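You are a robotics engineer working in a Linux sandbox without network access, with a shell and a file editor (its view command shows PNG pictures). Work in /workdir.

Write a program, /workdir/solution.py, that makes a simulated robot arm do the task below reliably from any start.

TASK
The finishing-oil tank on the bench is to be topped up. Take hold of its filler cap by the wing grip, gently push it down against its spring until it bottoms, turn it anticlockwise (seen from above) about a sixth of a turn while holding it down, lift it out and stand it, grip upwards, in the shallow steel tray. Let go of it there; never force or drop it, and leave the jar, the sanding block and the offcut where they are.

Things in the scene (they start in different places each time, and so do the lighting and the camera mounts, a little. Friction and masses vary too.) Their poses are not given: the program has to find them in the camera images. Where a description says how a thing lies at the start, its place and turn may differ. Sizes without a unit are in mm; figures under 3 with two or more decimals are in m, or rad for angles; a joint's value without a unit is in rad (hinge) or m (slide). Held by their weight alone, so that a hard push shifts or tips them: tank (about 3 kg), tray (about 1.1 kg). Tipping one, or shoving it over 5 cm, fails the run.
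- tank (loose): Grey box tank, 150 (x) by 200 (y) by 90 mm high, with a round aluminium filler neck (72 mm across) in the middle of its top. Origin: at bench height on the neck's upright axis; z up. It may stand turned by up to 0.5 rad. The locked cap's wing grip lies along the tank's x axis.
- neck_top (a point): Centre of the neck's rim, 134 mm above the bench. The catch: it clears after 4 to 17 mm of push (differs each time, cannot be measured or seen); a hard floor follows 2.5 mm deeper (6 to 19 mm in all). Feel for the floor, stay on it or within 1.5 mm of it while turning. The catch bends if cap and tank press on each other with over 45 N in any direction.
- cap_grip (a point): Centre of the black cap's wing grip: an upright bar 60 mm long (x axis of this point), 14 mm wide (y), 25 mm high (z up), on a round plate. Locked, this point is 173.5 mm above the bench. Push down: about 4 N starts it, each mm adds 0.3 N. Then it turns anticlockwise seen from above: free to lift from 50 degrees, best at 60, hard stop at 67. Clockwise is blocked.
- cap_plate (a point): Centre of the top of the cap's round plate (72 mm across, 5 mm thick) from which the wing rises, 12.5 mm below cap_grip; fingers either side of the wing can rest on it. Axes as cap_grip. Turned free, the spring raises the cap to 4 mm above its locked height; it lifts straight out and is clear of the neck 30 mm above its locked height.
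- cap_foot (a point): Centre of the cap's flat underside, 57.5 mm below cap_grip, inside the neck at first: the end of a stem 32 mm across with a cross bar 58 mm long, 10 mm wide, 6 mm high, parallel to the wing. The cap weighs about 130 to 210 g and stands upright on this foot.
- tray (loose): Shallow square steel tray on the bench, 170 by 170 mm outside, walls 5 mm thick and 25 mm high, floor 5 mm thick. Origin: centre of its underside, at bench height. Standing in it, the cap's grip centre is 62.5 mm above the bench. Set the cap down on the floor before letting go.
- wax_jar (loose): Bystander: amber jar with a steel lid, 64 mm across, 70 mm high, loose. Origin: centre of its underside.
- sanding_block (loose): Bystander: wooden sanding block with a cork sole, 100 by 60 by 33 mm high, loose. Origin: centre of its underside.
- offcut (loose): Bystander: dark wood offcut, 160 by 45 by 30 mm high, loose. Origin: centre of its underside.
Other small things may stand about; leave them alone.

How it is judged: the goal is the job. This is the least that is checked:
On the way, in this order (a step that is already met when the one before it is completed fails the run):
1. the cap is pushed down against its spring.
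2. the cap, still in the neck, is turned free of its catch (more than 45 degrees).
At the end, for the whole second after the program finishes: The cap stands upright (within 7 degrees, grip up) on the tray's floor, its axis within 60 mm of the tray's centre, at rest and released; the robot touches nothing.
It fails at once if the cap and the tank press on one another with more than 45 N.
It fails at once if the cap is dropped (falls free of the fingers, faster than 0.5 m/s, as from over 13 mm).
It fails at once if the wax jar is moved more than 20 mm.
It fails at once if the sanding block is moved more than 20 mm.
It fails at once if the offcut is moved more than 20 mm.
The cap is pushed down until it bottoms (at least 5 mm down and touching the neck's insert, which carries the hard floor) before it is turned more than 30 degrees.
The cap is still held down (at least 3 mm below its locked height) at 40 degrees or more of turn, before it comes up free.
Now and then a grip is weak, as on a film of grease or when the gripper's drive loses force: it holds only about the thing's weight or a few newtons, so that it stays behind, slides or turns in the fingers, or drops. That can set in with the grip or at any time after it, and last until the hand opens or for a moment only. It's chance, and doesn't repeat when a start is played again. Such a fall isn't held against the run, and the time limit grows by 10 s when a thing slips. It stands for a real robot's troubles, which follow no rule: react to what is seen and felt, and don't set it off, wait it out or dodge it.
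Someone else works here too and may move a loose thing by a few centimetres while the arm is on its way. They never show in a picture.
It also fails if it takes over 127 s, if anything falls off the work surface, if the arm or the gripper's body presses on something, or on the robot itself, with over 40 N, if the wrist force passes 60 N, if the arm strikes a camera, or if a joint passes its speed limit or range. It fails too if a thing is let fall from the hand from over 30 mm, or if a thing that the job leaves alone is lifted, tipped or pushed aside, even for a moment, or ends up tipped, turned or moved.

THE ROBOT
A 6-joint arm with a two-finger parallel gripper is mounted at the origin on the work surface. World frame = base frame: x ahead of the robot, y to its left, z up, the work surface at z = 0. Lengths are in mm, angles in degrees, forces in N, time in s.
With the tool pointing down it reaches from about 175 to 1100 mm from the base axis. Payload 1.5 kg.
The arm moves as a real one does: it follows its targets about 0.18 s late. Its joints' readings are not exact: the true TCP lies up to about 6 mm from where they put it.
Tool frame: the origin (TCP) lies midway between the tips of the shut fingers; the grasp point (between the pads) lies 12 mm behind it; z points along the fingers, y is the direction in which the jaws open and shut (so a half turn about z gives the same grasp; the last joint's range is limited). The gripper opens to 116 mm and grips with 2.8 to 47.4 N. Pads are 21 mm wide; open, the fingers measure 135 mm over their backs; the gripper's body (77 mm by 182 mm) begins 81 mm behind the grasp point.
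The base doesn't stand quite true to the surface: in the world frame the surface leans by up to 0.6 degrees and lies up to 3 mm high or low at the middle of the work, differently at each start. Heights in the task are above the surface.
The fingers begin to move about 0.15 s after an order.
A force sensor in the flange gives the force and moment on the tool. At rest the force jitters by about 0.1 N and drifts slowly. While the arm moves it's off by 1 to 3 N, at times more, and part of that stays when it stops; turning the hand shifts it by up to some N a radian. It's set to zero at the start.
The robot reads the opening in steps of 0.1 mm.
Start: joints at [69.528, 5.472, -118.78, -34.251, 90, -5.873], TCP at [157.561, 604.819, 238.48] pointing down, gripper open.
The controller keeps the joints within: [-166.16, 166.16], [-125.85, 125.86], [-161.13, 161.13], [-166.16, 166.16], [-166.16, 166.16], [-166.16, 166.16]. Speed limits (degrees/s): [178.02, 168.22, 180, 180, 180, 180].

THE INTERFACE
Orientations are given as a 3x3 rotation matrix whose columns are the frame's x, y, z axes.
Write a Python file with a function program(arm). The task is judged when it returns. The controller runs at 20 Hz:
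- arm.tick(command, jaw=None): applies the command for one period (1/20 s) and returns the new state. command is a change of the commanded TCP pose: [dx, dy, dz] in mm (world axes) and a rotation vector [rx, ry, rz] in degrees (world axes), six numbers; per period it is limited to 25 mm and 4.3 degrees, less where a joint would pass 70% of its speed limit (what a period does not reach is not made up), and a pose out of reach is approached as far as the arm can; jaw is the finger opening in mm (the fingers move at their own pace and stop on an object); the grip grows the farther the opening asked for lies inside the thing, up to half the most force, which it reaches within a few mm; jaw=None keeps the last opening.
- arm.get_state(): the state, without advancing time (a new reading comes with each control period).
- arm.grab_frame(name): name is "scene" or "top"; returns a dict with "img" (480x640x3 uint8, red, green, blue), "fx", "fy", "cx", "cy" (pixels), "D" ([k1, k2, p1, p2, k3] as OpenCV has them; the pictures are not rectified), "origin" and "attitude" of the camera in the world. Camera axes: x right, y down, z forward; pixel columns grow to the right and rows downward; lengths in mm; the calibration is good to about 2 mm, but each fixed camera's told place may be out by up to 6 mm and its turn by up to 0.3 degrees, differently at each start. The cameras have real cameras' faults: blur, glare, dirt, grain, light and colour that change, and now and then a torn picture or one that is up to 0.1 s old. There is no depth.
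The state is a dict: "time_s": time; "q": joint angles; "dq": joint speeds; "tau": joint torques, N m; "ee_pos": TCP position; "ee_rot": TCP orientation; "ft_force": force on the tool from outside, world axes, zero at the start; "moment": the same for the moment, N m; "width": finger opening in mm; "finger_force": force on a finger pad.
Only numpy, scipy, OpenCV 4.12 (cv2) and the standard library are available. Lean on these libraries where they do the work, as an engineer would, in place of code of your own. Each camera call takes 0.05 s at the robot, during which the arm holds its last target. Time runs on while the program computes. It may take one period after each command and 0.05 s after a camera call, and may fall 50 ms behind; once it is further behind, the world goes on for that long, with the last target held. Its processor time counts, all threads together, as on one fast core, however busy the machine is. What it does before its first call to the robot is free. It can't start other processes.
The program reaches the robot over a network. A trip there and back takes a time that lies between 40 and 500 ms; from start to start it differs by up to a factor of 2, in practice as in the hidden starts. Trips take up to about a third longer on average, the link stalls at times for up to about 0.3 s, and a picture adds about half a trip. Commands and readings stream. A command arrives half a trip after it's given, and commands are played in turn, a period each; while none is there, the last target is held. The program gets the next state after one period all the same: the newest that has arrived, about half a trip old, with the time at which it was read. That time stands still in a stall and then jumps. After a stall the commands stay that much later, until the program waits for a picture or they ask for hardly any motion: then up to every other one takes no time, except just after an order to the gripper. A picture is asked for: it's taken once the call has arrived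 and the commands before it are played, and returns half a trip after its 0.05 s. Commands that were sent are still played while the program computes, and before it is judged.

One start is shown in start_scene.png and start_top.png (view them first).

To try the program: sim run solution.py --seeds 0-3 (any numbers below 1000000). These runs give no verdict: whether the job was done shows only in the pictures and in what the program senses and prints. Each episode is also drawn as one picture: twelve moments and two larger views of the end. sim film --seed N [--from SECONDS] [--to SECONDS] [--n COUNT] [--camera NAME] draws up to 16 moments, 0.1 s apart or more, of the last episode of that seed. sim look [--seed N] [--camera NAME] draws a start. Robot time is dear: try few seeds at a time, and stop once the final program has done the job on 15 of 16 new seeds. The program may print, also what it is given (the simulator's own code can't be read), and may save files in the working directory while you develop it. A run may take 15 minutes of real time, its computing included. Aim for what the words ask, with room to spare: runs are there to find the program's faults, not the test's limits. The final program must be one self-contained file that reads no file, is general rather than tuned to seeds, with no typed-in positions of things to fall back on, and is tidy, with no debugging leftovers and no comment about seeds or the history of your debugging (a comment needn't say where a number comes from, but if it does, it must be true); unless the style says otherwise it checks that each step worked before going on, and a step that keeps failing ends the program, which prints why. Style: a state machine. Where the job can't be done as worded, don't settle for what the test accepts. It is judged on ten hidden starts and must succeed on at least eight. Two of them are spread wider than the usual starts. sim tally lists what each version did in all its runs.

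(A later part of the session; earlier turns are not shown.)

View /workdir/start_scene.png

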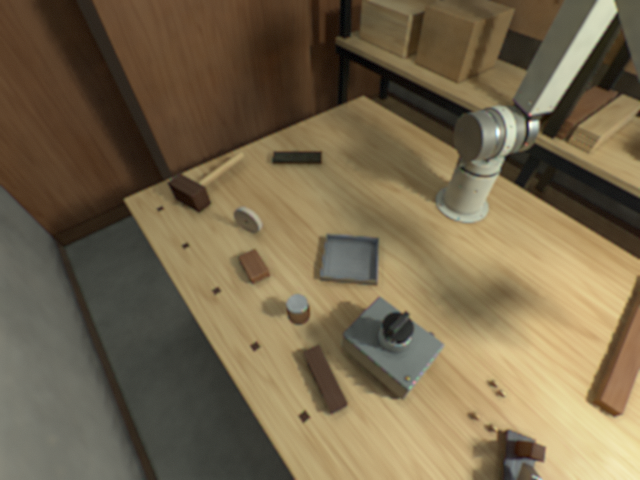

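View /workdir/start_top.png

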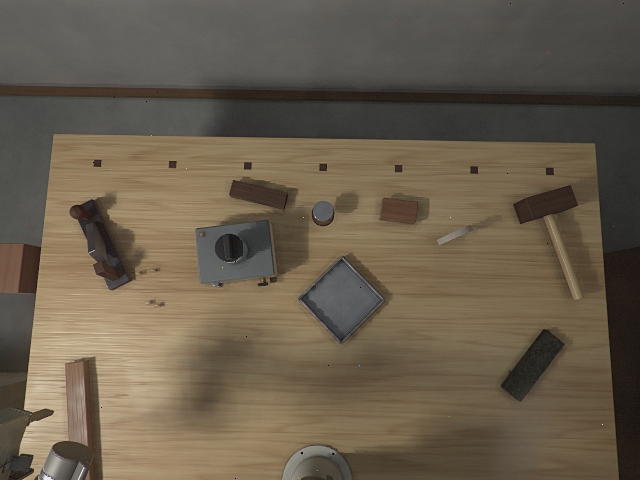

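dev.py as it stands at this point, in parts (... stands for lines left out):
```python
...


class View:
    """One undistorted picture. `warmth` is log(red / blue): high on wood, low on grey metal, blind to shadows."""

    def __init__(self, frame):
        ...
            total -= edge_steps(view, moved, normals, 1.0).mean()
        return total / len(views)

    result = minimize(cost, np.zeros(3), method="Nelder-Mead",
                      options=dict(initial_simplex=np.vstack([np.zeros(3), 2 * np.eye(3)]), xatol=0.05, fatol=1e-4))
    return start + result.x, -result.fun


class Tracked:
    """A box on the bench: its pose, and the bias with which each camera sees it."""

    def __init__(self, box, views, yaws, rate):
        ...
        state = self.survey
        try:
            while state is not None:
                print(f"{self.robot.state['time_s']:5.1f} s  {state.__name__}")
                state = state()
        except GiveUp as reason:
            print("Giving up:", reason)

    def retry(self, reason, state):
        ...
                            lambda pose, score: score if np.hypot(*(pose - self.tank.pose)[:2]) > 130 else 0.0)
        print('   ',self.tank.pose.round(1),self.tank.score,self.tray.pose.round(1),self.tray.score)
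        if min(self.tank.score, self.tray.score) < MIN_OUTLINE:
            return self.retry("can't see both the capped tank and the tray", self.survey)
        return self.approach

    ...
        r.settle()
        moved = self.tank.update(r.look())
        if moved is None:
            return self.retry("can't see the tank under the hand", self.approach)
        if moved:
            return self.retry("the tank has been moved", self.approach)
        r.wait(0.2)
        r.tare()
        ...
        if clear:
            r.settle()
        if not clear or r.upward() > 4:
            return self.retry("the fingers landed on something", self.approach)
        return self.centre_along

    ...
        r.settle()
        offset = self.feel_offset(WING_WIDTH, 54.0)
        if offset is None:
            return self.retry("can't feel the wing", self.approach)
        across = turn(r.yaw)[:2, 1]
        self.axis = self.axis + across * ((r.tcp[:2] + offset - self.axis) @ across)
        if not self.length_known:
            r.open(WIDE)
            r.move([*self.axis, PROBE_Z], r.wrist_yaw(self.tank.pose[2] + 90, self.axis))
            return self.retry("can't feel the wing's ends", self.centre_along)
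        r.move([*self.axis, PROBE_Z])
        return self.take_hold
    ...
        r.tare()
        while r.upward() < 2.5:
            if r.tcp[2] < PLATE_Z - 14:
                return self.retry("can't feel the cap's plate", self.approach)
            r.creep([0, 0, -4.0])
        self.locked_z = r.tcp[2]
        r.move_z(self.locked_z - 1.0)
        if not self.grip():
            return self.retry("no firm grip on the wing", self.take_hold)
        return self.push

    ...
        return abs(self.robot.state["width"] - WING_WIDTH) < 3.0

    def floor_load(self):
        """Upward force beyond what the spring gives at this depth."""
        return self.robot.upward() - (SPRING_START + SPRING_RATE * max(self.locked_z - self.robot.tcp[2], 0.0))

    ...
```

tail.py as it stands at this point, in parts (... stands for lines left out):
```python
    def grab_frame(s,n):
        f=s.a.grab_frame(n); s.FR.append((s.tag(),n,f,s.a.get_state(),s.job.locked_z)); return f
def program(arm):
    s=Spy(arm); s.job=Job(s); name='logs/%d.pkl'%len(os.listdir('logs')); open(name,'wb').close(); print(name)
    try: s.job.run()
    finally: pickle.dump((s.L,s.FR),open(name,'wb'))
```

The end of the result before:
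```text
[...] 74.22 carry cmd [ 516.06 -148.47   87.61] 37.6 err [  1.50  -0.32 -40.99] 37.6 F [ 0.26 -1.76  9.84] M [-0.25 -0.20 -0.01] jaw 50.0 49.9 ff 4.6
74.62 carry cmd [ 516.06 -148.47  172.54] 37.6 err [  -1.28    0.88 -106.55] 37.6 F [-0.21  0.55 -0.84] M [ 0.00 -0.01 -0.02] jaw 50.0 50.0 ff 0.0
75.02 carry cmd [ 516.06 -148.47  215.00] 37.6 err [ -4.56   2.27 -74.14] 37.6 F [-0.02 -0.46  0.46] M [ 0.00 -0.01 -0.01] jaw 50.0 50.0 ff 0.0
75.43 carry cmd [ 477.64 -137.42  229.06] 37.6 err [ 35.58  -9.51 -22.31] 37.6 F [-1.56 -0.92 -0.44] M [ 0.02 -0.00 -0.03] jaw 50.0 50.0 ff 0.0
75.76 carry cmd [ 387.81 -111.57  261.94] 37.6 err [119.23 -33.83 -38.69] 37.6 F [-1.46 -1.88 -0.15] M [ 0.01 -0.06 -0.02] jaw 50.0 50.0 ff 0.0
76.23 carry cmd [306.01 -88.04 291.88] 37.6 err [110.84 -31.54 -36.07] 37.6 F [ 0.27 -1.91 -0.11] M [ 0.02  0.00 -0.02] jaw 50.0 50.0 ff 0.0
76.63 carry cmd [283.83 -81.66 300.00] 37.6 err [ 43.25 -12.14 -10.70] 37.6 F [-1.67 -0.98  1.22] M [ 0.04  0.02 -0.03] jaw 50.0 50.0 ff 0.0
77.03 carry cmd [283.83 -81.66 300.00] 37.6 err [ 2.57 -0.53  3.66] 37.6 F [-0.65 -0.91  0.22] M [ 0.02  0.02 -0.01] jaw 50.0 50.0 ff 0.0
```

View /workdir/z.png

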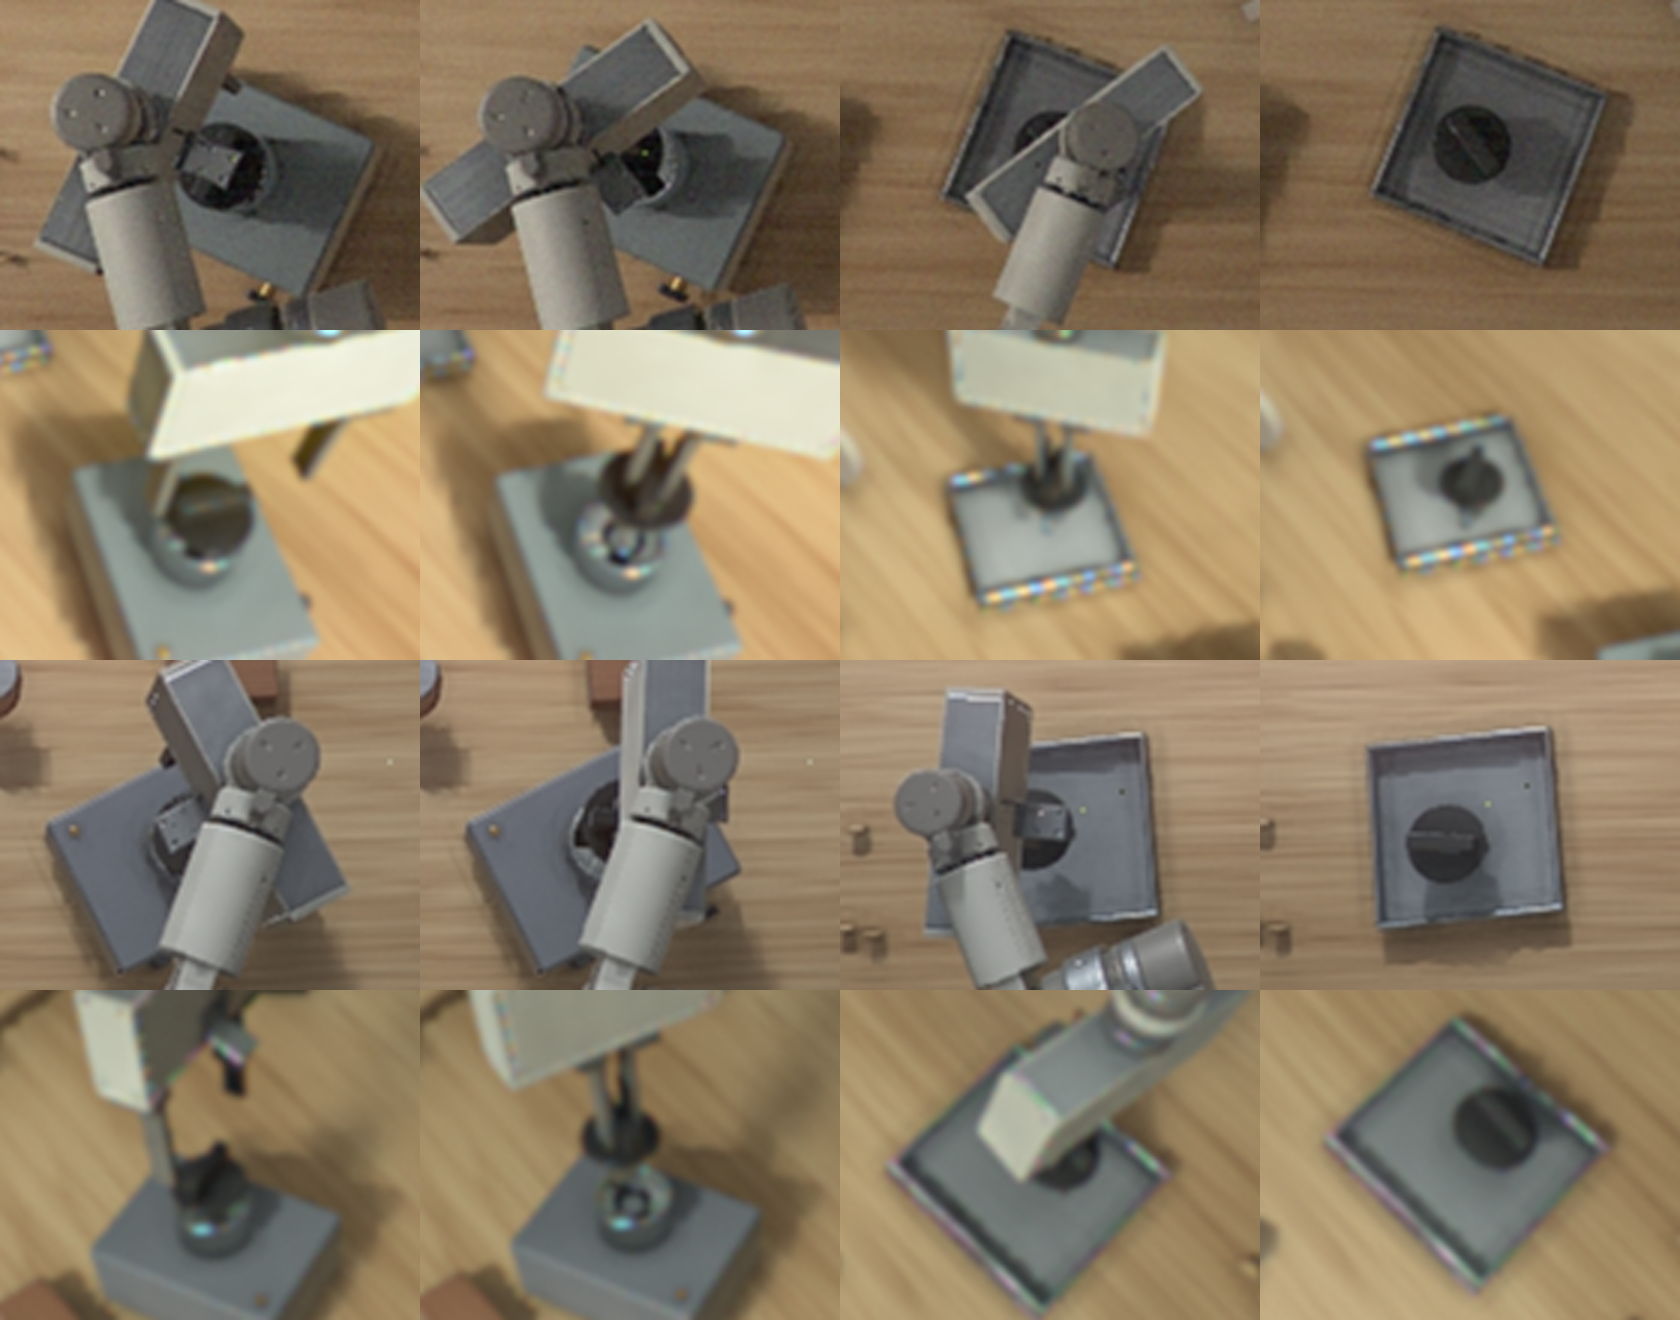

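```bash
cd /workdir; cat > solution.py <<'E'
"""Unlock the oil tank's bayonet cap, lift it out and stand it in the tray.

The cameras find the tank and the tray, the fingers find the cap's axis by touch, and the force sensor finds
the plate, the floor of the catch and the floor of the tray. Lengths in mm, angles in degrees, forces in N.
"""
from collections import Counter, deque, namedtuple
from itertools import product

import cv2
import numpy as np
from scipy.ndimage import map_coordinates
from scipy.optimize import minimize
from scipy.spatial.transform import Rotation

cv2.setNumThreads(1)

# The things
TANK = (150.0, 200.0, 90.0)
TRAY = (170.0, 170.0, 25.0)
TRAY_FLOOR = 5.0
NECK_TOP, NECK_RADIUS = 134.0, 36.0
PLATE_Z = 161.0                 # top of the locked cap's plate above the bench
WING_LENGTH, WING_WIDTH = 60.0, 14.0
SPRING_START, SPRING_RATE = 4.0, 0.3
MIN_PUSH, MAX_PUSH = 6.0, 19.0
FREE_TURN, BEST_TURN = 50.0, 60.0
SIDE_TILT = 63.4                # of the cap's axis when it lies on its plate's rim and its foot
WING_TILT = 139.2               # when it lies on its plate's rim and its wing

# The robot
PERIOD = 0.05
TIME_LIMIT = 127.0
CAMERAS = ("top", "scene")
SENSOR_LEVER = 0.21             # m, from the force sensor to the fingertips
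PAD_DEPTH = 12.0                # from the TCP back to the middle of the pads
MAX_LEAN = 50.0

# The method
HOVER_Z, PROBE_Z = 215.0, 172.0
WIDE, LOOSE = 106.0, 24.0       # jaw openings
PROBE_SPEED = 10.0              # of the jaws, mm/s
PUSH_SPEED, TURN_SPEED = 1.2, 15.0
FIRM = 15.0                     # least pad force of a sound grip
FLOOR_LOAD = 4.5                # force beyond the spring's that means the floor
MAX_TWIST = 0.35                # N m
MAX_SIDE_FORCE = 22.0
MIN_OUTLINE = 0.2               # least score of an outline that counts as seen
MAX_TRIES = 4


# ---------------------------------------------------------------- shapes

def turn(yaw, pitch=0.0, roll=0.0):
    """Rotation matrix: about z, then about the new y, then about the new z."""
    return Rotation.from_euler("ZYZ", [yaw, pitch, roll], degrees=True).as_matrix()


def tool_attitude(yaw, lean):
    """Fingers down, jaws level, the hand leaning towards the heading `yaw`."""
    return turn(yaw, lean) @ np.diag([1.0, -1.0, -1.0])


def block(length, width, *heights):
    return np.array(list(product((-length / 2, length / 2), (-width / 2, width / 2), heights)))


def disc(radius, *heights):
    angles = np.radians(np.arange(0, 360, 15))
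    return np.array([[radius * np.cos(a), radius * np.sin(a), z] for a in angles for z in heights])


def placed(points, pose):
    return points @ turn(pose[2]).T + [pose[0], pose[1], 0.0]


def inside(points, box, pose):
    """How far points lie inside a box's footprint (negative outside)."""
    local = (np.asarray(points)[..., :2] - pose[:2]) @ turn(pose[2])[:2, :2]
    return np.min(np.array(box[:2]) / 2 - abs(local), axis=-1)


# The cap, about the middle of its plate. Only the plate and the wing are black.
CAP_BLACK = (disc(36.0, -2.5, 2.5), block(WING_LENGTH, WING_WIDTH, 2.5, 27.5))
CAP_ALL = np.vstack([*CAP_BLACK, disc(16.0, -42.5), block(58.0, 10.0, -42.5, -36.5)])
# Ways it can lie, as (tilt, roll, range of distinct headings).
CAP_RESTS = ((0, 0, 180), (SIDE_TILT, 70, 360), (SIDE_TILT, 90, 360), (SIDE_TILT, 110, 360),
             (WING_TILT, 90, 360), (180, 0, 180))
# Points of the open hand in the tool frame.
HAND = np.array(list(product((-10, 10), (-57, 57), range(0, -93, -15)))
                + list(product((-39, 0, 39), np.linspace(-91, 91, 7), (-93, -125, -160))), float)

Cap = namedtuple("Cap", "score centre heading tilt")


def cap_height(tilt, roll=90.0):
    """Height of the middle of the plate above the cap's lowest point."""
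    return -(CAP_ALL @ turn(0, tilt, roll).T)[:, 2].min()


# ---------------------------------------------------------------- vision

class View:
    """One undistorted picture. `warmth` is log(red / blue): high on wood, low on grey metal, blind to shadows."""

    def __init__(self, frame):
        K = np.array([[frame["fx"], 0, frame["cx"]], [0, frame["fy"], frame["cy"]], [0, 0, 1.0]])
        self.origin = np.asarray(frame["origin"], float)
        self.P = K @ np.asarray(frame["attitude"], float).T
        img = cv2.undistort(frame["img"], K, np.asarray(frame["D"], float))
        log = np.log(cv2.GaussianBlur(img.astype(np.float32), (0, 0), 0.8) + 8)
        self.warmth = log[..., 0] - log[..., 2]
        self.light = log.mean(axis=2)

    def project(self, points):
        p = (points - self.origin) @ self.P.T
        return p[..., :2] / p[..., 2:]


class Plan:
    """A level grid over the robot's reach in front of it: rows along x, columns along y."""
    STEP, CORNER, SHAPE = 4.0, np.array([120.0, -640.0]), (210, 320)

    @classmethod
    def of(cls, view, image, z):
        H = view.P @ np.column_stack([[0, cls.STEP, 0], [cls.STEP, 0, 0], np.r_[cls.CORNER, z] - view.origin])
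        return cv2.warpPerspective(image, H, cls.SHAPE[::-1], flags=cv2.INTER_LINEAR | cv2.WARP_INVERSE_MAP,
                                   borderMode=cv2.BORDER_REPLICATE)

    @classmethod
    def peaks(cls, score, count):
        """Cells and places of the highest values, well apart."""
        score = score.copy()
        for _ in range(count):
            cell = np.unravel_index(np.argmax(score), cls.SHAPE)
            yield cell, cls.CORNER + cls.STEP * np.array(cell)
            cv2.circle(score, (int(cell[1]), int(cell[0])), 20, -9.0, -1)


def sample(image, pixels):
    return map_coordinates(image, [pixels[..., 1], pixels[..., 0]], order=1, mode="nearest")


def level_grid(span, step):
    offsets = np.arange(-span, span + step / 2, step)
    return np.array(list(product(offsets, offsets, [0.0])))


def outline(view, parts, spacing):
    """Points along the silhouette of some convex parts, and their outward normals in the picture."""
    hulls = [part[cv2.convexHull(view.project(part).astype(np.float32), returnPoints=False).ravel()] for part in parts]
    polygons = [view.project(hull) for hull in hulls]
    points, normals = [], []
    for hull, polygon in zip(hulls, polygons):
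        sides = np.roll(polygon, -1, axis=0) - polygon
        lengths = np.linalg.norm(sides, axis=1)
        ends = np.cumsum(lengths)
        along = np.arange(spacing / 2, ends[-1], spacing)
        k = np.searchsorted(ends, along)
        share = (1 - (ends[k] - along) / lengths[k])[:, None]
        on_hull = hull[k] + share * (np.roll(hull, -1, axis=0) - hull)[k]
        shown = np.ones(len(k), bool)
        for other in polygons:
            if other is not polygon:
                contour = other.astype(np.float32)
                shown &= [cv2.pointPolygonTest(contour, tuple(p), False) < 0 for p in view.project(on_hull)]
        points.append(on_hull[shown])
        normals.append((sides[k, ::-1] * [1, -1] / lengths[k, None])[shown])
    return np.vstack(points), np.vstack(normals)


def edge_score(view, image, points, normals, reach, scale=0.25):
    """Mean rise of `image` outwards across an outline, squashed to -1..1 so that no single edge dominates."""
    px = view.project(points)
    return np.tanh((sample(image, px + reach * normals) - sample(image, px - reach * normals)) / scale).mean(axis=-1)


def fit_box(views, shifts, box, guess, span, yaw_span):
    """Pose (x, y, yaw) of a grey box near `guess`, and its score. views[i] sees poses off by shifts[i]."""
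    corners = block(box[0], box[1], 0.0, box[2])
    grid = level_grid(span, 4.0)
    coarse = []
    for yaw in np.arange(-yaw_span, yaw_span + 1, 4.0):
        pose = guess + [0, 0, yaw]
        score = 0
        for view, shift in zip(views, shifts):
            points, normals = outline(view, [placed(corners, pose + shift)], 5.0)
            score = score + edge_score(view, view.warmth, points + grid[:, None], normals, 2.0)
        coarse.append((score.max(), pose + grid[score.argmax()]))
    start = max(coarse, key=lambda c: c[0])[1]
    models = [outline(view, [placed(corners, start + shift)], 1.5) for view, shift in zip(views, shifts)]

    def cost(delta):
        scores = []
        for view, shift, (points, normals) in zip(views, shifts, models):
            centre = (start + shift) * [1, 1, 0]
            scores.append(edge_score(view, view.warmth, placed(points - centre, centre + delta), normals, 1.0))
        return -np.mean(scores)

    simplex = np.vstack([np.zeros(3), 2 * np.eye(3)])
    result = minimize(cost, np.zeros(3), method="Nelder-Mead", options=dict(initial_simplex=simplex, xatol=0.05))
    return start + result.x, -result.fun


def box_candidates(view, box, yaws, count):
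    """The likeliest poses of a grey box anywhere in reach, rated by the two weakest of its four sides."""
    plan = Plan.of(view, view.warmth, box[2])
    gx, gy = np.mgrid[-38:39, -38:39] * Plan.STEP
    scores = []
    for yaw in yaws:
        local = np.stack([gx, gy], axis=-1) @ turn(yaw)[:2, :2]
        sides = []
        for axis, sign in product((0, 1), (1, -1)):
            beside = abs(local[..., 1 - axis]) < box[1 - axis] / 2 - 8
            out = sign * local[..., axis] - box[axis] / 2
            outer, inner = beside & (out > 4) & (out < 20), beside & (out < 0) & (out > -16)
            sides.append(cv2.filter2D(plan, -1, (outer / outer.sum() - inner / inner.sum()).astype(np.float32)))
        scores.append(np.sort(sides, axis=0)[:2].mean(axis=0))
    best_yaw = yaws[np.argmax(scores, axis=0)]
    return [np.r_[xy, best_yaw[cell]] for cell, xy in Plan.peaks(np.max(scores, axis=0), count)]


def wears_cap(view, pose):
    """Whether the place of the cap's plate is darker than the tank's top around it."""
    plate, top = (sample(view.light, view.project(placed(ring, pose)))
                  for ring in (disc(24.0, PLATE_Z), disc(66.0, TANK[2])))
    return np.median(top) - np.median(plate) > 0.12


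def fit_cap(views, shifts, xy, ground, rests, span):
    """The best fit of the black parts of a cap that lies near `xy` on a surface at height `ground`."""
    def best_place(centre, heading, tilt, roll, grid):
        score = 0
        for view, shift in zip(views, shifts):
            parts = [part @ turn(heading, tilt, roll).T + centre + shift * [1, 1, 0] for part in CAP_BLACK]
            points, normals = outline(view, parts, 2.5)
            score = score + edge_score(view, view.light, points + grid[:, None], normals, 1.5, 0.6) / len(views)
        return Cap(score.max(), centre + grid[score.argmax()], heading, tilt)

    fits = []
    for tilt, roll, headings in rests:
        centre = np.r_[xy, ground + cap_height(tilt, roll)]
        rough = max(best_place(centre, h, tilt, roll, level_grid(span, 4.0)) for h in range(0, headings, 20))
        fits.append(max(best_place(rough.centre, rough.heading + h, tilt, roll, level_grid(4.0, 1.0))
                        for h in range(-12, 13, 4)))
    return fits


class Tracked:
    """A box on the bench: its pose, and the bias with which each camera sees it."""

    def __init__(self, box, views, yaws, plausible):
        self.box = box
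        found = []
        for guess in box_candidates(views[0], box, yaws, 3):
            top, top_score = fit_box(views[:1], np.zeros((1, 3)), box, guess, 12, 4)
            scene, scene_score = fit_box(views[1:], np.zeros((1, 3)), box, top, 24, 0)
            found.append((plausible(top) * (top_score + scene_score) / 2, top, scene))
        self.score, top, scene = max(found, key=lambda f: f[0])
        self.pose = top + [0.4, 0.4, 0.0] * (scene - top)
        self.shifts = np.array([top, scene]) - self.pose

    def update(self, views):
        """Fit the box again. Returns whether it has moved, or None if it isn't seen."""
        pose, score = fit_box(views, self.shifts, self.box, self.pose, 72, 20)
        if score < MIN_OUTLINE:
            return None
        moved = np.linalg.norm((pose - self.pose)[:2]) > 7 or abs(pose[2] - self.pose[2]) > 2.5
        if moved:
            self.pose = pose
        return bool(moved)

    def correct(self, offset):
        """Take up a level error common to the cameras, found by touch."""
        self.pose = self.pose + [*offset, 0]
        self.shifts = self.shifts - [*offset, 0]


# ---------------------------------------------------------------- the arm

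class Robot:
    """The arm. `pos`, `yaw` and `lean` are the commanded pose; `state` is the newest reading."""

    def __init__(self, arm):
        self.arm = arm
        self.state = arm.get_state()
        self.recent = deque([self.state], maxlen=6)
        self.fresh = True
        rot = np.asarray(self.state["ee_rot"])
        self.pos, self.yaw, self.lean = self.tcp, np.degrees(np.arctan2(rot[1, 0], rot[0, 0])), 0.0
        self.tare()

    @property
    def tcp(self):
        return np.array(self.state["ee_pos"], float)

    @property
    def width(self):
        return self.state["width"]

    def mean(self, key, count):
        return np.mean([s[key] for s in list(self.recent)[-count:]], axis=0)

    def tare(self):
        self.force_zero, self.moment_zero = self.mean("ft_force", 4), self.mean("moment", 4)

    def force(self):
        return self.mean("ft_force", 2) - self.force_zero

    def moment(self):
        return self.mean("moment", 2) - self.moment_zero

    def sideways(self):
        """Level force at the fingers, from the moments, which motion disturbs far less than the forces."""
        return np.cross([0, 0, 1], self.moment()) / SENSOR_LEVER

    def tick(self, step=(0.0, 0.0, 0.0), spin=0.0, tip=0.0, jaw=None):
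        change = turn(self.yaw + spin, self.lean + tip) @ turn(self.yaw, self.lean).T
        command = np.r_[step, Rotation.from_matrix(change).as_rotvec(degrees=True)]
        state = self.arm.tick(command.tolist(), jaw)
        self.pos, self.yaw, self.lean = self.pos + step, self.yaw + spin, self.lean + tip
        self.fresh = state["time_s"] > self.state["time_s"]
        if self.fresh:
            self.recent.append(state)
        self.state = state

    def creep(self, rise, spin=0.0):
        """One period at speeds per second. Stands still while the link stalls, so that it never moves blind."""
        period = PERIOD if self.fresh else 0.0
        self.tick((0.0, 0.0, rise * period), spin * period)

    def wait(self, seconds, until=lambda: False):
        for _ in range(round(seconds / PERIOD)):
            if until():
                return True
            self.tick()
        return until()

    def settle(self):
        def arrived():
            error = Rotation.from_matrix(tool_attitude(self.yaw, self.lean).T @ self.state["ee_rot"])
            return np.linalg.norm(self.tcp - self.pos) < 2.5 and np.degrees(error.magnitude()) < 0.8
        self.wait(1.5, arrived)
        self.wait(0.2)

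    def move(self, pos, yaw=None, lean=None, speed=220.0, jaw=None, stop=lambda: False):
        """Smooth straight move at up to a mean speed. Returns False if `stop` ended it."""
        way = np.asarray(pos, float) - self.pos
        spin = 0.0 if yaw is None else yaw - self.yaw
        tip = 0.0 if lean is None else lean - self.lean
        length = np.linalg.norm(way)
        seconds = max(length / speed, np.sqrt(length / 80.0), np.hypot(spin, tip) / 45.0, 0.2)
        for share in np.diff(1 - np.cos(np.linspace(0, np.pi, int(seconds / PERIOD) + 2))) / 2:
            self.tick(way * share, spin * share, tip * share, jaw)
            jaw = None
            if stop():
                return False
        return True

    def move_z(self, z, **options):
        return self.move([*self.pos[:2], z], **options)

    def open(self, width):
        self.tick(jaw=width)
        return self.wait(2.5, lambda: abs(self.width - width) < 1.5)

    def grip(self, size):
        self.tick(jaw=0.0)
        self.wait(2.0, lambda: self.state["finger_force"] > FIRM)
        self.wait(0.3)
        return self.firm(size)

    def firm(self, size):
        return abs(self.width - size) < 2.5 and self.mean("finger_force", 3) > FIRM

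    def look(self):
        return [View(self.arm.grab_frame(name)) for name in CAMERAS]


def wrist_yaw(yaw, xy):
    """Of the two equal grasps at `yaw`, the one that keeps the last joint nearer the middle of its range."""
    bearing = np.degrees(np.arctan2(xy[1], xy[0]))
    return bearing + (yaw - bearing + 90) % 180 - 90


# ---------------------------------------------------------------- the job

class GiveUp(Exception):
    pass


class Job:
    """The state machine. Each state is a method that returns the next state, or None when the job is done."""

    def __init__(self, arm):
        self.robot = Robot(arm)
        self.park = (self.robot.pos, self.robot.yaw)
        self.failures = Counter()
        self.tank = self.tray = self.first_view = None
        self.axis = None            # the cap's axis, in the arm's own coordinates
        self.ends_felt = False
        self.locked_z = None        # TCP height with the fingertips on the locked cap's plate
        self.turned = 0.0           # the cap's turn from its locked position
        self.held = None            # width of what is carried
        self.hang = None            # height of the TCP above the carried cap's lowest point
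        self.pad_offset = np.zeros(2)
        self.fallen = None

    def run(self):
        state = self.survey
        try:
            while state is not None:
                print(f"{self.robot.state['time_s']:5.1f} s  {state.__name__}")
                state = state()
        except GiveUp as reason:
            print("Giving up:", reason)

    def retry(self, reason, state):
        self.failures[reason] += 1
        if self.failures[reason] >= MAX_TRIES:
            raise GiveUp(reason)
        print("        ", reason)
        return state

    @property
    def bench_z(self):
        return self.locked_z - PLATE_Z

    @property
    def wing_yaw(self):
        return self.tank.pose[2] + self.turned

    # -- finding the cap

    def survey(self):
        views = self.robot.look()
        self.first_view = views[0]
        self.tank = Tracked(TANK, views, np.arange(-48, 49, 6), lambda pose: wears_cap(views[0], pose))
        self.tray = Tracked(TRAY, views, np.arange(-45, 45, 6), lambda pose: inside(pose, TANK, self.tank.pose) < -50)
        if min(self.tank.score, self.tray.score) < MIN_OUTLINE:
            return self.retry("can't see both the capped tank and the tray", self.survey)
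        return self.approach

    def approach(self):
        """Hover over the cap, check that the tank is still there, and straddle the wing's ends."""
        r = self.robot
        if r.pos[2] < HOVER_Z - 1:
            r.open(max(r.width, LOOSE))
            r.move_z(HOVER_Z)
        self.axis, self.ends_felt = self.tank.pose[:2], False
        r.move([*self.axis, HOVER_Z], wrist_yaw(self.wing_yaw + 90, self.axis), jaw=WIDE)
        r.settle()
        r.tare()
        moved = self.tank.update(r.look())
        if moved is None:
            return self.retry("can't see the tank under the hand", self.approach)
        if moved:
            return self.retry("the tank has been moved", self.approach)
        clear = r.move_z(PROBE_Z, speed=25.0, stop=lambda: r.force()[2] > 5)
        if clear:
            r.settle()
        if not clear or r.force()[2] > 4:
            return self.retry("the fingers landed on something", self.approach)
        return self.centre_along

    def feel_wing(self, size, start):
        """Shut the jaws slowly until one finger meets the wing, and put the axis right along the jaws."""
        r = self.robot
        across = turn(r.yaw)[:, 1]
        r.tare()
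        for _ in range(2):
            r.open(start)
            jaw = free = start
            while r.state["finger_force"] < 0.08:
                free = r.width
                if free < size - 4 or jaw < size - 20:
                    return False
                jaw -= PROBE_SPEED * PERIOD * r.fresh
                r.tick(jaw=max(jaw, 0.0))
            gap = max((free + r.width) / 2 - size, 0.0) / 2
            here = r.tcp
            r.tick(jaw=min(start + 10, WIDE))
            push = 0.0
            for _ in range(8):
                push += r.sideways() @ across
                r.tick()
            self.axis = self.axis + across[:2] * ((here[:2] - self.axis) @ across[:2] + np.sign(push) * gap)
            if free < start - 2:
                return True
            r.move([*self.axis, PROBE_Z])
            r.settle()
        return False

    def centre_along(self):
        r = self.robot
        self.ends_felt = self.feel_wing(WING_LENGTH, 94.0)
        r.open(WIDE)
        r.move([*self.axis, PROBE_Z], wrist_yaw(self.tank.pose[2], self.axis) + self.turned)
        r.settle()
        return self.centre_across

    def centre_across(self):
        r = self.robot
        if not self.feel_wing(WING_WIDTH, 54.0):
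            return self.retry("can't feel the wing", self.approach)
        if not self.ends_felt:
            r.open(WIDE)
            r.move([*self.axis, PROBE_Z], wrist_yaw(self.wing_yaw + 90, self.axis))
            r.settle()
            return self.retry("can't feel the wing's ends", self.centre_along)
        error = self.axis - self.tank.pose[:2]
        self.tank.correct(error)
        self.tray.correct(error)
        r.move([*self.axis, PROBE_Z])
        r.open(LOOSE)
        r.settle()
        return self.take_hold

    # -- unlocking it

    def land_on_plate(self, lowest):
        """Lower the open fingers beside the wing until their tips rest on the plate."""
        r = self.robot
        r.tare()
        while r.force()[2] < 2.5:
            if r.tcp[2] < lowest:
                return False
            r.creep(-4.0)
        return True

    def take_hold(self):
        r = self.robot
        if not self.land_on_plate(PLATE_Z - 14 - (MAX_PUSH if self.turned else 0)):
            return self.retry("can't feel the cap's plate", self.approach)
        if not self.turned:
            self.locked_z = r.tcp[2]
        return self.push if r.grip(WING_WIDTH) else self.retry("no firm grip on the wing", self.regrip)

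    def regrip(self):
        """Open and shut the fingers; their tips keep the cap down meanwhile."""
        r = self.robot
        r.open(max(r.width + 8, LOOSE))
        return self.push if r.grip(WING_WIDTH) else self.retry("no firm grip on the wing", self.regrip)

    def floor_load(self):
        """Upward force beyond what the spring gives at this depth."""
        r = self.robot
        return r.force()[2] - SPRING_START - SPRING_RATE * max(self.locked_z - r.tcp[2], 0.0)

    def push(self):
        r = self.robot
        while self.floor_load() < FLOOR_LOAD:
            if not r.firm(WING_WIDTH):
                return self.retry("the grip has gone weak", self.regrip)
            if self.locked_z - r.tcp[2] > MAX_PUSH + 5 or np.linalg.norm(r.sideways()) > MAX_SIDE_FORCE:
                return self.retry("the cap doesn't go down to a floor", self.approach)
            r.creep(-PUSH_SPEED)
        r.tick((0.0, 0.0, 0.4))
        r.wait(0.8)
        if self.locked_z - r.tcp[2] < MIN_PUSH - 2:
            return self.retry("the cap sticks above its floor", self.approach)
        if self.floor_load() < 1.5:
            return self.retry("the floor gave way", self.push)
        return self.unlock

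    def unlock(self):
        """Turn the cap, keeping it lightly on the floor."""
        r = self.robot
        locked_yaw = r.yaw - self.turned
        while self.turned < BEST_TURN - 0.01 and -r.moment()[2] < MAX_TWIST:
            if not r.firm(WING_WIDTH):
                return self.retry("the grip has gone weak", self.regrip)
            load = self.floor_load()
            r.creep(np.clip(0.1 * (load - np.clip(load, 3.0, 8.0)), -0.4, 0.6),
                    min(TURN_SPEED, (BEST_TURN - self.turned) / PERIOD))
            self.turned = r.yaw - locked_yaw
        r.settle()
        if -r.moment()[2] > MAX_TWIST:
            blocked = self.turned < FREE_TURN + 8
            self.turned = max(self.turned - (12.0 if blocked else 5.0), 0.0)
            r.move(r.pos - [0, 0, 0.5 * blocked], locked_yaw + self.turned)
            r.settle()
            if blocked:
                return self.retry("the cap won't turn", self.push)
        if not r.firm(WING_WIDTH):
            return self.retry("the grip has gone weak", self.regrip)
        return self.lift

    def lift(self):
        r = self.robot
        while r.pos[2] < self.locked_z + 8 and r.force()[2] > -7:
            if not r.firm(WING_WIDTH):
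                return self.retry("the grip has gone weak", self.reseat)
            r.creep(5.0)
        if r.force()[2] <= -7 or not r.move_z(self.locked_z + 52, speed=25.0, stop=lambda: r.force()[2] < -10):
            r.move_z(min(r.tcp[2], self.locked_z))
            return self.retry("the cap is still caught", self.push)
        self.held, self.hang, self.pad_offset = WING_WIDTH, cap_height(0) + 2.5, np.zeros(2)
        r.wait(0.8, lambda: r.tcp[2] > self.locked_z + 46)
        if self.empty_handed():
            return self.retry("the cap stayed behind", self.reseat)
        return self.carry

    def reseat(self):
        """Take a new hold of the freed cap where it sits in the neck."""
        r = self.robot
        start = self.locked_z + 24
        if r.pos[2] > start:
            r.open(LOOSE + 12)
            r.move_z(start)
        else:
            r.move_z(min(r.pos[2], self.locked_z + 4))
            r.settle()
            r.open(LOOSE + 12)
            r.move_z(self.locked_z + 10)
        r.settle()
        if self.land_on_plate(self.locked_z - 8):
            if r.grip(WING_WIDTH):
                return self.lift
            if abs(r.width - WING_WIDTH) < 5:
                return self.retry("no firm grip on the wing", self.reseat)
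        r.open(min(max(r.width, LOOSE) + 12, WIDE))
        return self.retry("the cap isn't seated in the neck", self.inspect)

    # -- putting it away

    def empty_handed(self):
        return self.robot.width < self.held / 2

    def tray_z(self):
        """TCP height at which the carried cap should meet the tray's floor."""
        return self.bench_z + TRAY_FLOOR + self.hang

    def carry(self):
        """Bring the cap to just over the tray, then look whether the tray is still there."""
        r = self.robot
        for _ in range(MAX_TRIES):
            arrived = (r.move([*(self.tray.pose[:2] + self.pad_offset), r.pos[2]], stop=self.empty_handed)
                       and r.move_z(self.tray_z() + 32, stop=self.empty_handed))
            if arrived:
                r.settle()
            if self.empty_handed():
                return self.retry("the cap has slipped from the fingers", self.inspect)
            if self.tray.update(r.look()) is False:
                return self.set_down
        raise GiveUp("can't keep the tray in sight")

    def set_down(self):
        r = self.robot
        r.tare()
        while r.force()[2] < 3.5 and not self.empty_handed():
            if r.tcp[2] < self.tray_z() - 14:
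                r.move_z(self.tray_z() + 32)
                return self.retry("can't feel the tray's floor", self.carry)
            r.creep(-6.0 if r.pos[2] > self.tray_z() + 6 else -2.0)
        r.tick((0.0, 0.0, 1.0))
        r.wait(0.5)
        if not r.open(min(self.held + 30, WIDE)):
            raise GiveUp("the fingers don't open")
        r.move(r.pos - 45 * tool_attitude(r.yaw, r.lean)[:, 2], speed=50.0)
        return self.inspect

    def inspect(self):
        """Move out of the way and see where the cap is."""
        r = self.robot
        r.move_z(max(r.pos[2], HOVER_Z + 10))
        if TIME_LIMIT - 9 < r.state["time_s"] < TIME_LIMIT:
            print("No time left to look at the result.")
            return None
        r.move(self.park[0], self.park[1], 0.0, speed=300.0)
        r.settle()
        cap = self.locate_cap(r.look())
        if cap.score < MIN_OUTLINE:
            return self.retry("can't see the cap", self.inspect)
        if cap.tilt == 0 and np.linalg.norm(cap.centre[:2] - self.tray.pose[:2]) < 52:
            print("Done: the cap stands in the tray.")
            return None
        if cap.centre[2] > NECK_TOP + 15:
            self.axis = self.tank.pose[:2]
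            r.move([*self.axis, HOVER_Z + 10], wrist_yaw(self.tank.pose[2], self.axis) + self.turned)
            return self.retry("the cap is still on the neck", self.reseat)
        self.fallen = cap
        return self.retry("the cap isn't standing in the tray", self.pick_up)

    # -- picking up a fallen cap

    def locate_cap(self, views):
        """Try the neck, and the places that have grown darker since the start."""
        self.tank.update(views)
        self.tray.update(views)
        fits = []
        for foot_z in (PLATE_Z - 41, NECK_TOP):
            fits += fit_cap(views, self.tank.shifts, self.tank.pose[:2], foot_z, CAP_RESTS[:1], 4)
        top = views[0]
        darker = cv2.GaussianBlur(Plan.of(top, self.first_view.light - top.light, 40.0), (0, 0), 4)
        for _, xy in Plan.peaks(darker - cv2.GaussianBlur(darker, (0, 0), 16), 2):
            higher = top.origin[:2] + (xy - top.origin[:2]) * (1 - TANK[2] / (top.origin[2] - 40.0))
            if inside(higher, TANK, self.tank.pose) > 0:
                fits += fit_cap(views, self.tank.shifts, higher - self.tank.shifts[0, :2], TANK[2], CAP_RESTS, 20)
            else:
                ground = TRAY_FLOOR if inside(xy, TRAY, self.tray.pose) > 0 else 0.0
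                fits += fit_cap(views, self.tray.shifts, xy - self.tray.shifts[0, :2], ground, CAP_RESTS, 20)
        return max(fits, key=lambda cap: cap.score)

    def clearance(self, centre, yaw, lean):
        """Least distance of the open hand from the tank and the tray's walls, its pads being at `centre`."""
        points = (HAND + [0, 0, PAD_DEPTH]) @ tool_attitude(yaw, lean).T + centre
        z = points[:, 2]
        tank = np.maximum(-inside(points, TANK, self.tank.pose), z - TANK[2])
        neck = np.maximum(np.linalg.norm(points[:, :2] - self.tank.pose[:2], axis=1) - NECK_RADIUS, z - NECK_TOP)
        walls = np.maximum(abs(inside(points, TRAY, self.tray.pose) - 2.5) - 2.5, z - TRAY[2])
        return min(tank.min(), neck.min(), walls.min())

    def plan_grasp(self, cap):
        """Yaw and lean for gripping the plate's rim, the lean to tip it to, and the tilt that then remains."""
        swing = cap.tilt if cap.tilt < 90 else min(cap.tilt - SIDE_TILT, 2 * MAX_LEAN)
        plans = []
        for heading in [cap.heading] if cap.tilt % 180 else range(0, 360, 15):
            yaw = wrist_yaw(heading, cap.centre)
            sign = np.sign(np.cos(np.radians(yaw - heading)))
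            for lean in np.linspace(max(swing - MAX_LEAN, 0), min(swing, MAX_LEAN), 5):
                merit = min(self.clearance(cap.centre, yaw, sign * lean), 15) - 0.05 * abs(lean - swing / 2)
                plans.append((merit, yaw, sign * lean, sign * (lean - swing)))
        merit, yaw, lean, end_lean = max(plans)
        if merit < -3:
            raise GiveUp("the fallen cap lies too close to the tank or the tray's wall to be gripped")
        return yaw, lean, end_lean, cap.tilt - swing

    def pick_up(self):
        """Grip the plate by its rim and tip the cap upright, or from upside down on to its side."""
        r, cap = self.robot, self.fallen
        yaw, lean, end_lean, tilt = self.plan_grasp(cap)
        forward = tool_attitude(yaw, lean)[:, 2]
        goal = cap.centre + [0, 0, self.bench_z] + PAD_DEPTH * forward
        before = goal - 50 * forward
        r.move([*before[:2], r.pos[2]], yaw, lean, speed=300.0, jaw=WIDE - 6)
        r.move(before)
        r.settle()
        r.tare()
        if not r.move(goal, speed=18.0, stop=lambda: np.linalg.norm(r.force()) > 7):
            r.move(before)
            return self.retry("the fingers landed on something", self.inspect)
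        r.settle()
        r.open(84.0)
        r.grip(2 * NECK_RADIUS)
        if r.width < WING_LENGTH - 5:
            r.open(WIDE - 6)
            r.move(before)
            return self.retry("missed the fallen cap", self.inspect)
        self.held = r.width
        over_tray = inside(cap.centre, TRAY, self.tray.pose) > 0
        r.move_z(self.bench_z + (90.0 if over_tray else HOVER_Z - 10))
        centre = np.r_[self.tray.pose[:2], TRAY_FLOOR + cap_height(tilt)]
        yaws = wrist_yaw(yaw, centre) + np.arange(-60, 61, 30)
        yaw = max(yaws, key=lambda y: min(self.clearance(centre, y, end_lean), 20) - 0.02 * abs(y - r.yaw))
        r.move(r.pos, yaw, end_lean)
        forward = tool_attitude(yaw, end_lean)[:, 2]
        self.hang, self.pad_offset = cap_height(tilt) + PAD_DEPTH * forward[2], PAD_DEPTH * forward[:2]
        return self.carry


def program(arm):
    Job(arm).run()
E
python3 - <<'E'
s=open('/workdir/solution.py').read()
s=s.replace("rough = max(best_place(centre, h, tilt, roll, level_grid(span, 4.0)) for h in range(0, headings, 20))","rough = best_cap(best_place(centre, h, tilt, roll, level_grid(span, 4.0)) for h in range(0, headings, 20))")
s=s.replace("""fits.append(max(best_place(rough.centre, rough.heading + h, tilt, roll, level_grid(4.0, 1.0))
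                        for h""","""fits.append(best_cap(best_place(rough.centre, rough.heading + h, tilt, roll, level_grid(4.0, 1.0))
                             for h""")
s=s.replace("def fit_cap(","def best_cap(fits):\n    return max(fits, key=lambda cap: cap.score)\n\n\ndef fit_cap(")
s=s.replace("        return max(fits, key=lambda cap: cap.score)\n\n    def clear","        return best_cap(fits)\n\n    def clear")
open('/workdir/solution.py','w').write(s)
E
cat > tail.py <<'E'

import pickle, sys, os, time
INJECT=None
class Spy:
    def __init__(s,arm): s.a=arm; s.L=[]; s.FR=[]; s.jaw=116; s.job=None; s.mem={}
    def get_state(s): return s.a.get_state()
    def tag(s):
        f=sys._getframe(2); n=''
        while f and f.f_code.co_name!='run': n=f.f_code.co_name; f=f.f_back
        return n
    def tick(s,c,jaw=None):
        tag=s.tag()
        if INJECT: c,jaw=INJECT(s,tag,c,jaw)
        st=s.a.tick(c,jaw)
        if jaw is not None: s.jaw=jaw
        r=s.job.robot
        s.L.append(dict(st,p=r.pos+np.array(c[:3]),yaw=r.yaw+c[5],jaw=s.jaw,tag=tag)); return st
    def grab_frame(s,n):
        f=s.a.grab_frame(n); j=s.job; s.FR.append((s.tag(),n,f,s.a.get_state(),j.locked_z,[(t.pose.copy(),t.shifts.copy()) for t in (j.tank,j.tray) if t])); return f
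_fb=fit_box
def fit_box(v,sh,box,g,span,ys):
    p,sc=_fb(v,sh,box,g,span,ys)
    if span>50: print('            upd',box[2],(p-g).round(1),round(sc,2))
    return p,sc
_bc=best_cap
def best_cap(f):
    if isinstance(f,list): print('            caps',[(round(float(c.score),2),int(c.tilt),int(c.heading),*map(int,c.centre)) for c in sorted(f,key=lambda c:-c.score)[:4]])
    return _bc(f)
def program(arm):
    s=Spy(arm); s.job=j=Job(s); name='logs/%d.pkl'%(int.from_bytes(os.urandom(3),'big')); print(name)
    try: j.run()
    finally:
        pickle.dump((s.L,s.FR),open(name,'wb'))
        out=[]
        for t in dict.fromkeys(l['tag'] for l in s.L):
            L=[l for l in s.L if l['tag']==t]
            out.append('%s %.0f/%.0f'%(t,max(np.linalg.norm(l['ft_force']) for l in L),max(np.hypot(*l['moment'][:2])/.22 for l in L)))
        print(' F/lat',', '.join(out))
        U=[l for l in s.L if l['tag']=='unlock']
        if U: print(' locked %.1f depth %.1f..%.1f twist %.2f'%(j.locked_z,j.locked_z-max(l['ee_pos'][2] for l in U),j.locked_z-min(l['ee_pos'][2] for l in U),max(abs(l['moment'][2]) for l in U)))
E
rm logs/*; cat solution.py tail.py > dev.py; sim run dev.py --seeds 2-5
```

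```text
seed 2: ran (79.69 s, 1.6 s of it while the program computed)
  peaks (forces smoothed over 0.04 s; joint_speed as a share of its limit): {'wrist_N': 21.02, 'joint_speed': 0.38}; upsets: ['tray was moved 19 mm at 55.2 s']
  printed:
    logs/4168554.pkl
      0.0 s  survey
      0.0 s  approach
                upd 90.0 [ 0.1 -0.2 -0.1] 0.4
      8.3 s  centre_along
     16.2 s  centre_across
     22.4 s  take_hold
     27.4 s  push
     40.3 s  unlock
     45.3 s  lift
     52.1 s  carry
                upd 25.0 [16.2 -8.9 -0.2] 0.62
                upd 25.0 [ 0.2  0.  -0. ] 0.63
     58.6 s  set_down
     71.3 s  inspect
                upd 90.0 [-0.  -0.  -0.1] 0.64
                upd 25.0 [ 0.1 -0.1  0.1] 0.75
                caps [(0.66, 0, 40, 505, -144, 47), (0.61, 180, 148, 505, -147, 32), (0.56, 139, 288, 505, -146, 30), (0.51, 63, 92, 504, -154, 38)]
    Done: the cap stands in the tray.
     F/lat approach 3/0, centre_along 3/3, centre_across 3/1, take_hold 8/3, push 22/10, unlock 22/10, lift 16/4, carry 4/0, set_down 11/3, inspect 4/0
     locked 159.4 depth 14.6..14.7 twist 0.09
seed 3: stopped at 127.01 s: out of time (127.01 s, 2.44 s of it while the program computed)
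  peaks (forces smoothed over 0.04 s; joint_speed as a share of its limit): {'wrist_N': 22.58, 'joint_speed': 0.39}; upsets: ['tray was moved 25 mm at 3.7 s']
  printed:
    logs/3767122.pkl
      0.0 s  survey
      0.0 s  approach
                upd 90.0 [ 0.  -2.8 -0.2] 0.33
      9.4 s  centre_along
     16.5 s  centre_across
     23.5 s  take_hold
     29.6 s  push
     41.5 s  unlock
     46.3 s  lift
     52.8 s  carry
                upd 25.0 [-13.2  21.5   0.3] 0.39
                upd 25.0 [ 1.2  0.8 -0.6] 0.39
     59.4 s  set_down
     70.3 s  inspect
                upd 90.0 [0.1 0.1 0.1] 0.52
                upd 25.0 [ 0.5  0.2 -0.2] 0.6
                caps [(0.57, 180, 100, 482, 272, 32), (0.53, 0, 104, 484, 270, 47), (0.48, 63, 304, 477, 279, 38), (0.47, 139, 64, 483, 273, 30)]
             the cap isn't standing in the tray
     74.9 s  pick_up
     89.2 s  carry
                upd 25.0 [ 0.9 -0.2  0. ] 0.37
     90.9 s  set_down
     98.8 s  inspect
                upd 90.0 [0.2 0.2 0. ] 0.52
                upd 25.0 [ 0.5  0.2 -0.2] 0.6
                caps [(0.57, 63, 292, 492, 275, 38), (0.55, 63, 292, 492, 275, 38), (0.54, 139, 300, 491, 276, 30), (0.52, 63, 300, 491, 274, 38)]
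             the cap isn't standing in the tray
    103.5 s  pick_up
    116.9 s  carry
                upd 25.0 [ 0.4  0.7 -0.3] 0.5
    118.8 s  set_down
     F/lat approach 5/0, centre_along 5/3, centre_across 2/1, take_hold 5/4, push 23/10, unlock 23/10, lift 14/15, carry 5/4, set_down 18/9, inspect 4/3, pick_up 5/4
     locked 154.7 depth 13.5..13.6 twist 0.08
seed 4: ran (79.08 s, 1.43 s of it while the program computed)
  peaks (forces smoothed over 0.04 s; joint_speed as a share of its limit): {'wrist_N': 17.19, 'joint_speed': 0.38}
  printed:
    logs/14514385.pkl
      0.0 s  survey
      0.0 s  approach
                upd 90.0 [ 1.2  2.1 -0. ] 0.47
      8.4 s  centre_along
     16.2 s  centre_across
     23.0 s  take_hold
     27.4 s  push
     41.8 s  unlock
     47.5 s  lift
     54.8 s  carry
                upd 25.0 [ 0.   0.4 -0.2] 0.64
     59.0 s  set_down
     70.4 s  inspect
                upd 90.0 [-0.1 -0.1 -0.1] 0.6
                upd 25.0 [ 0.1  0.1 -0. ] 0.76
                caps [(0.66, 0, 32, 624, -170, 47), (0.55, 180, 24, 625, -172, 32), (0.54, 139, 288, 625, -171, 30), (0.52, 63, 108, 625, -177, 38)]
    Done: the cap stands in the tray.
     F/lat approach 3/0, centre_along 5/2, centre_across 6/1, take_hold 7/1, push 17/4, unlock 18/4, lift 18/13, carry 4/1, set_down 11/3, inspect 4/0
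     locked 162.0 depth 16.2..16.3 twist 0.08
seed 5: ran (80.27 s, 1.44 s of it while the program computed)
  peaks (forces smoothed over 0.04 s; joint_speed as a share of its limit): {'wrist_N': 20.48, 'joint_speed': 0.38}
  printed:
    logs/5101757.pkl
      0.0 s  survey
      0.0 s  approach
                upd 90.0 [-1.1 -2.1 -1. ] 0.4
      9.7 s  centre_along
     17.4 s  centre_across
     24.3 s  take_hold
     30.2 s  push
     46.5 s  unlock
     51.3 s  lift
     59.1 s  carry
                upd 25.0 [ 0.2  0.4 -0.1] 0.44
     63.4 s  set_down
     72.7 s  inspect
                upd 90.0 [ 0.   0.3 -0.2] 0.51
                upd 25.0 [-0.1  0.  -0.1] 0.64
                caps [(0.56, 0, 128, 511, 141, 47), (0.47, 180, 132, 510, 141, 32), (0.44, 63, 28, 509, 140, 38), (0.43, 63, 40, 509, 140, 38)]
    Done: the cap stands in the tray.
     F/lat approach 6/2, centre_along 6/2, centre_across 4/1, take_hold 6/3, push 20/9, unlock 20/9, lift 13/14, carry 4/1, set_down 10/2, inspect 4/1
     locked 155.3 depth 18.6..18.8 twist 0.15
seed 2 drawn, picture: /workdir/pics/film_26_2.png
seed 3 drawn, picture: /workdir/pics/film_26_3.png
seed 4 drawn, picture: /workdir/pics/film_26_4.png
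seed 5 drawn, picture: /workdir/pics/film_26_5.png
4 run
```

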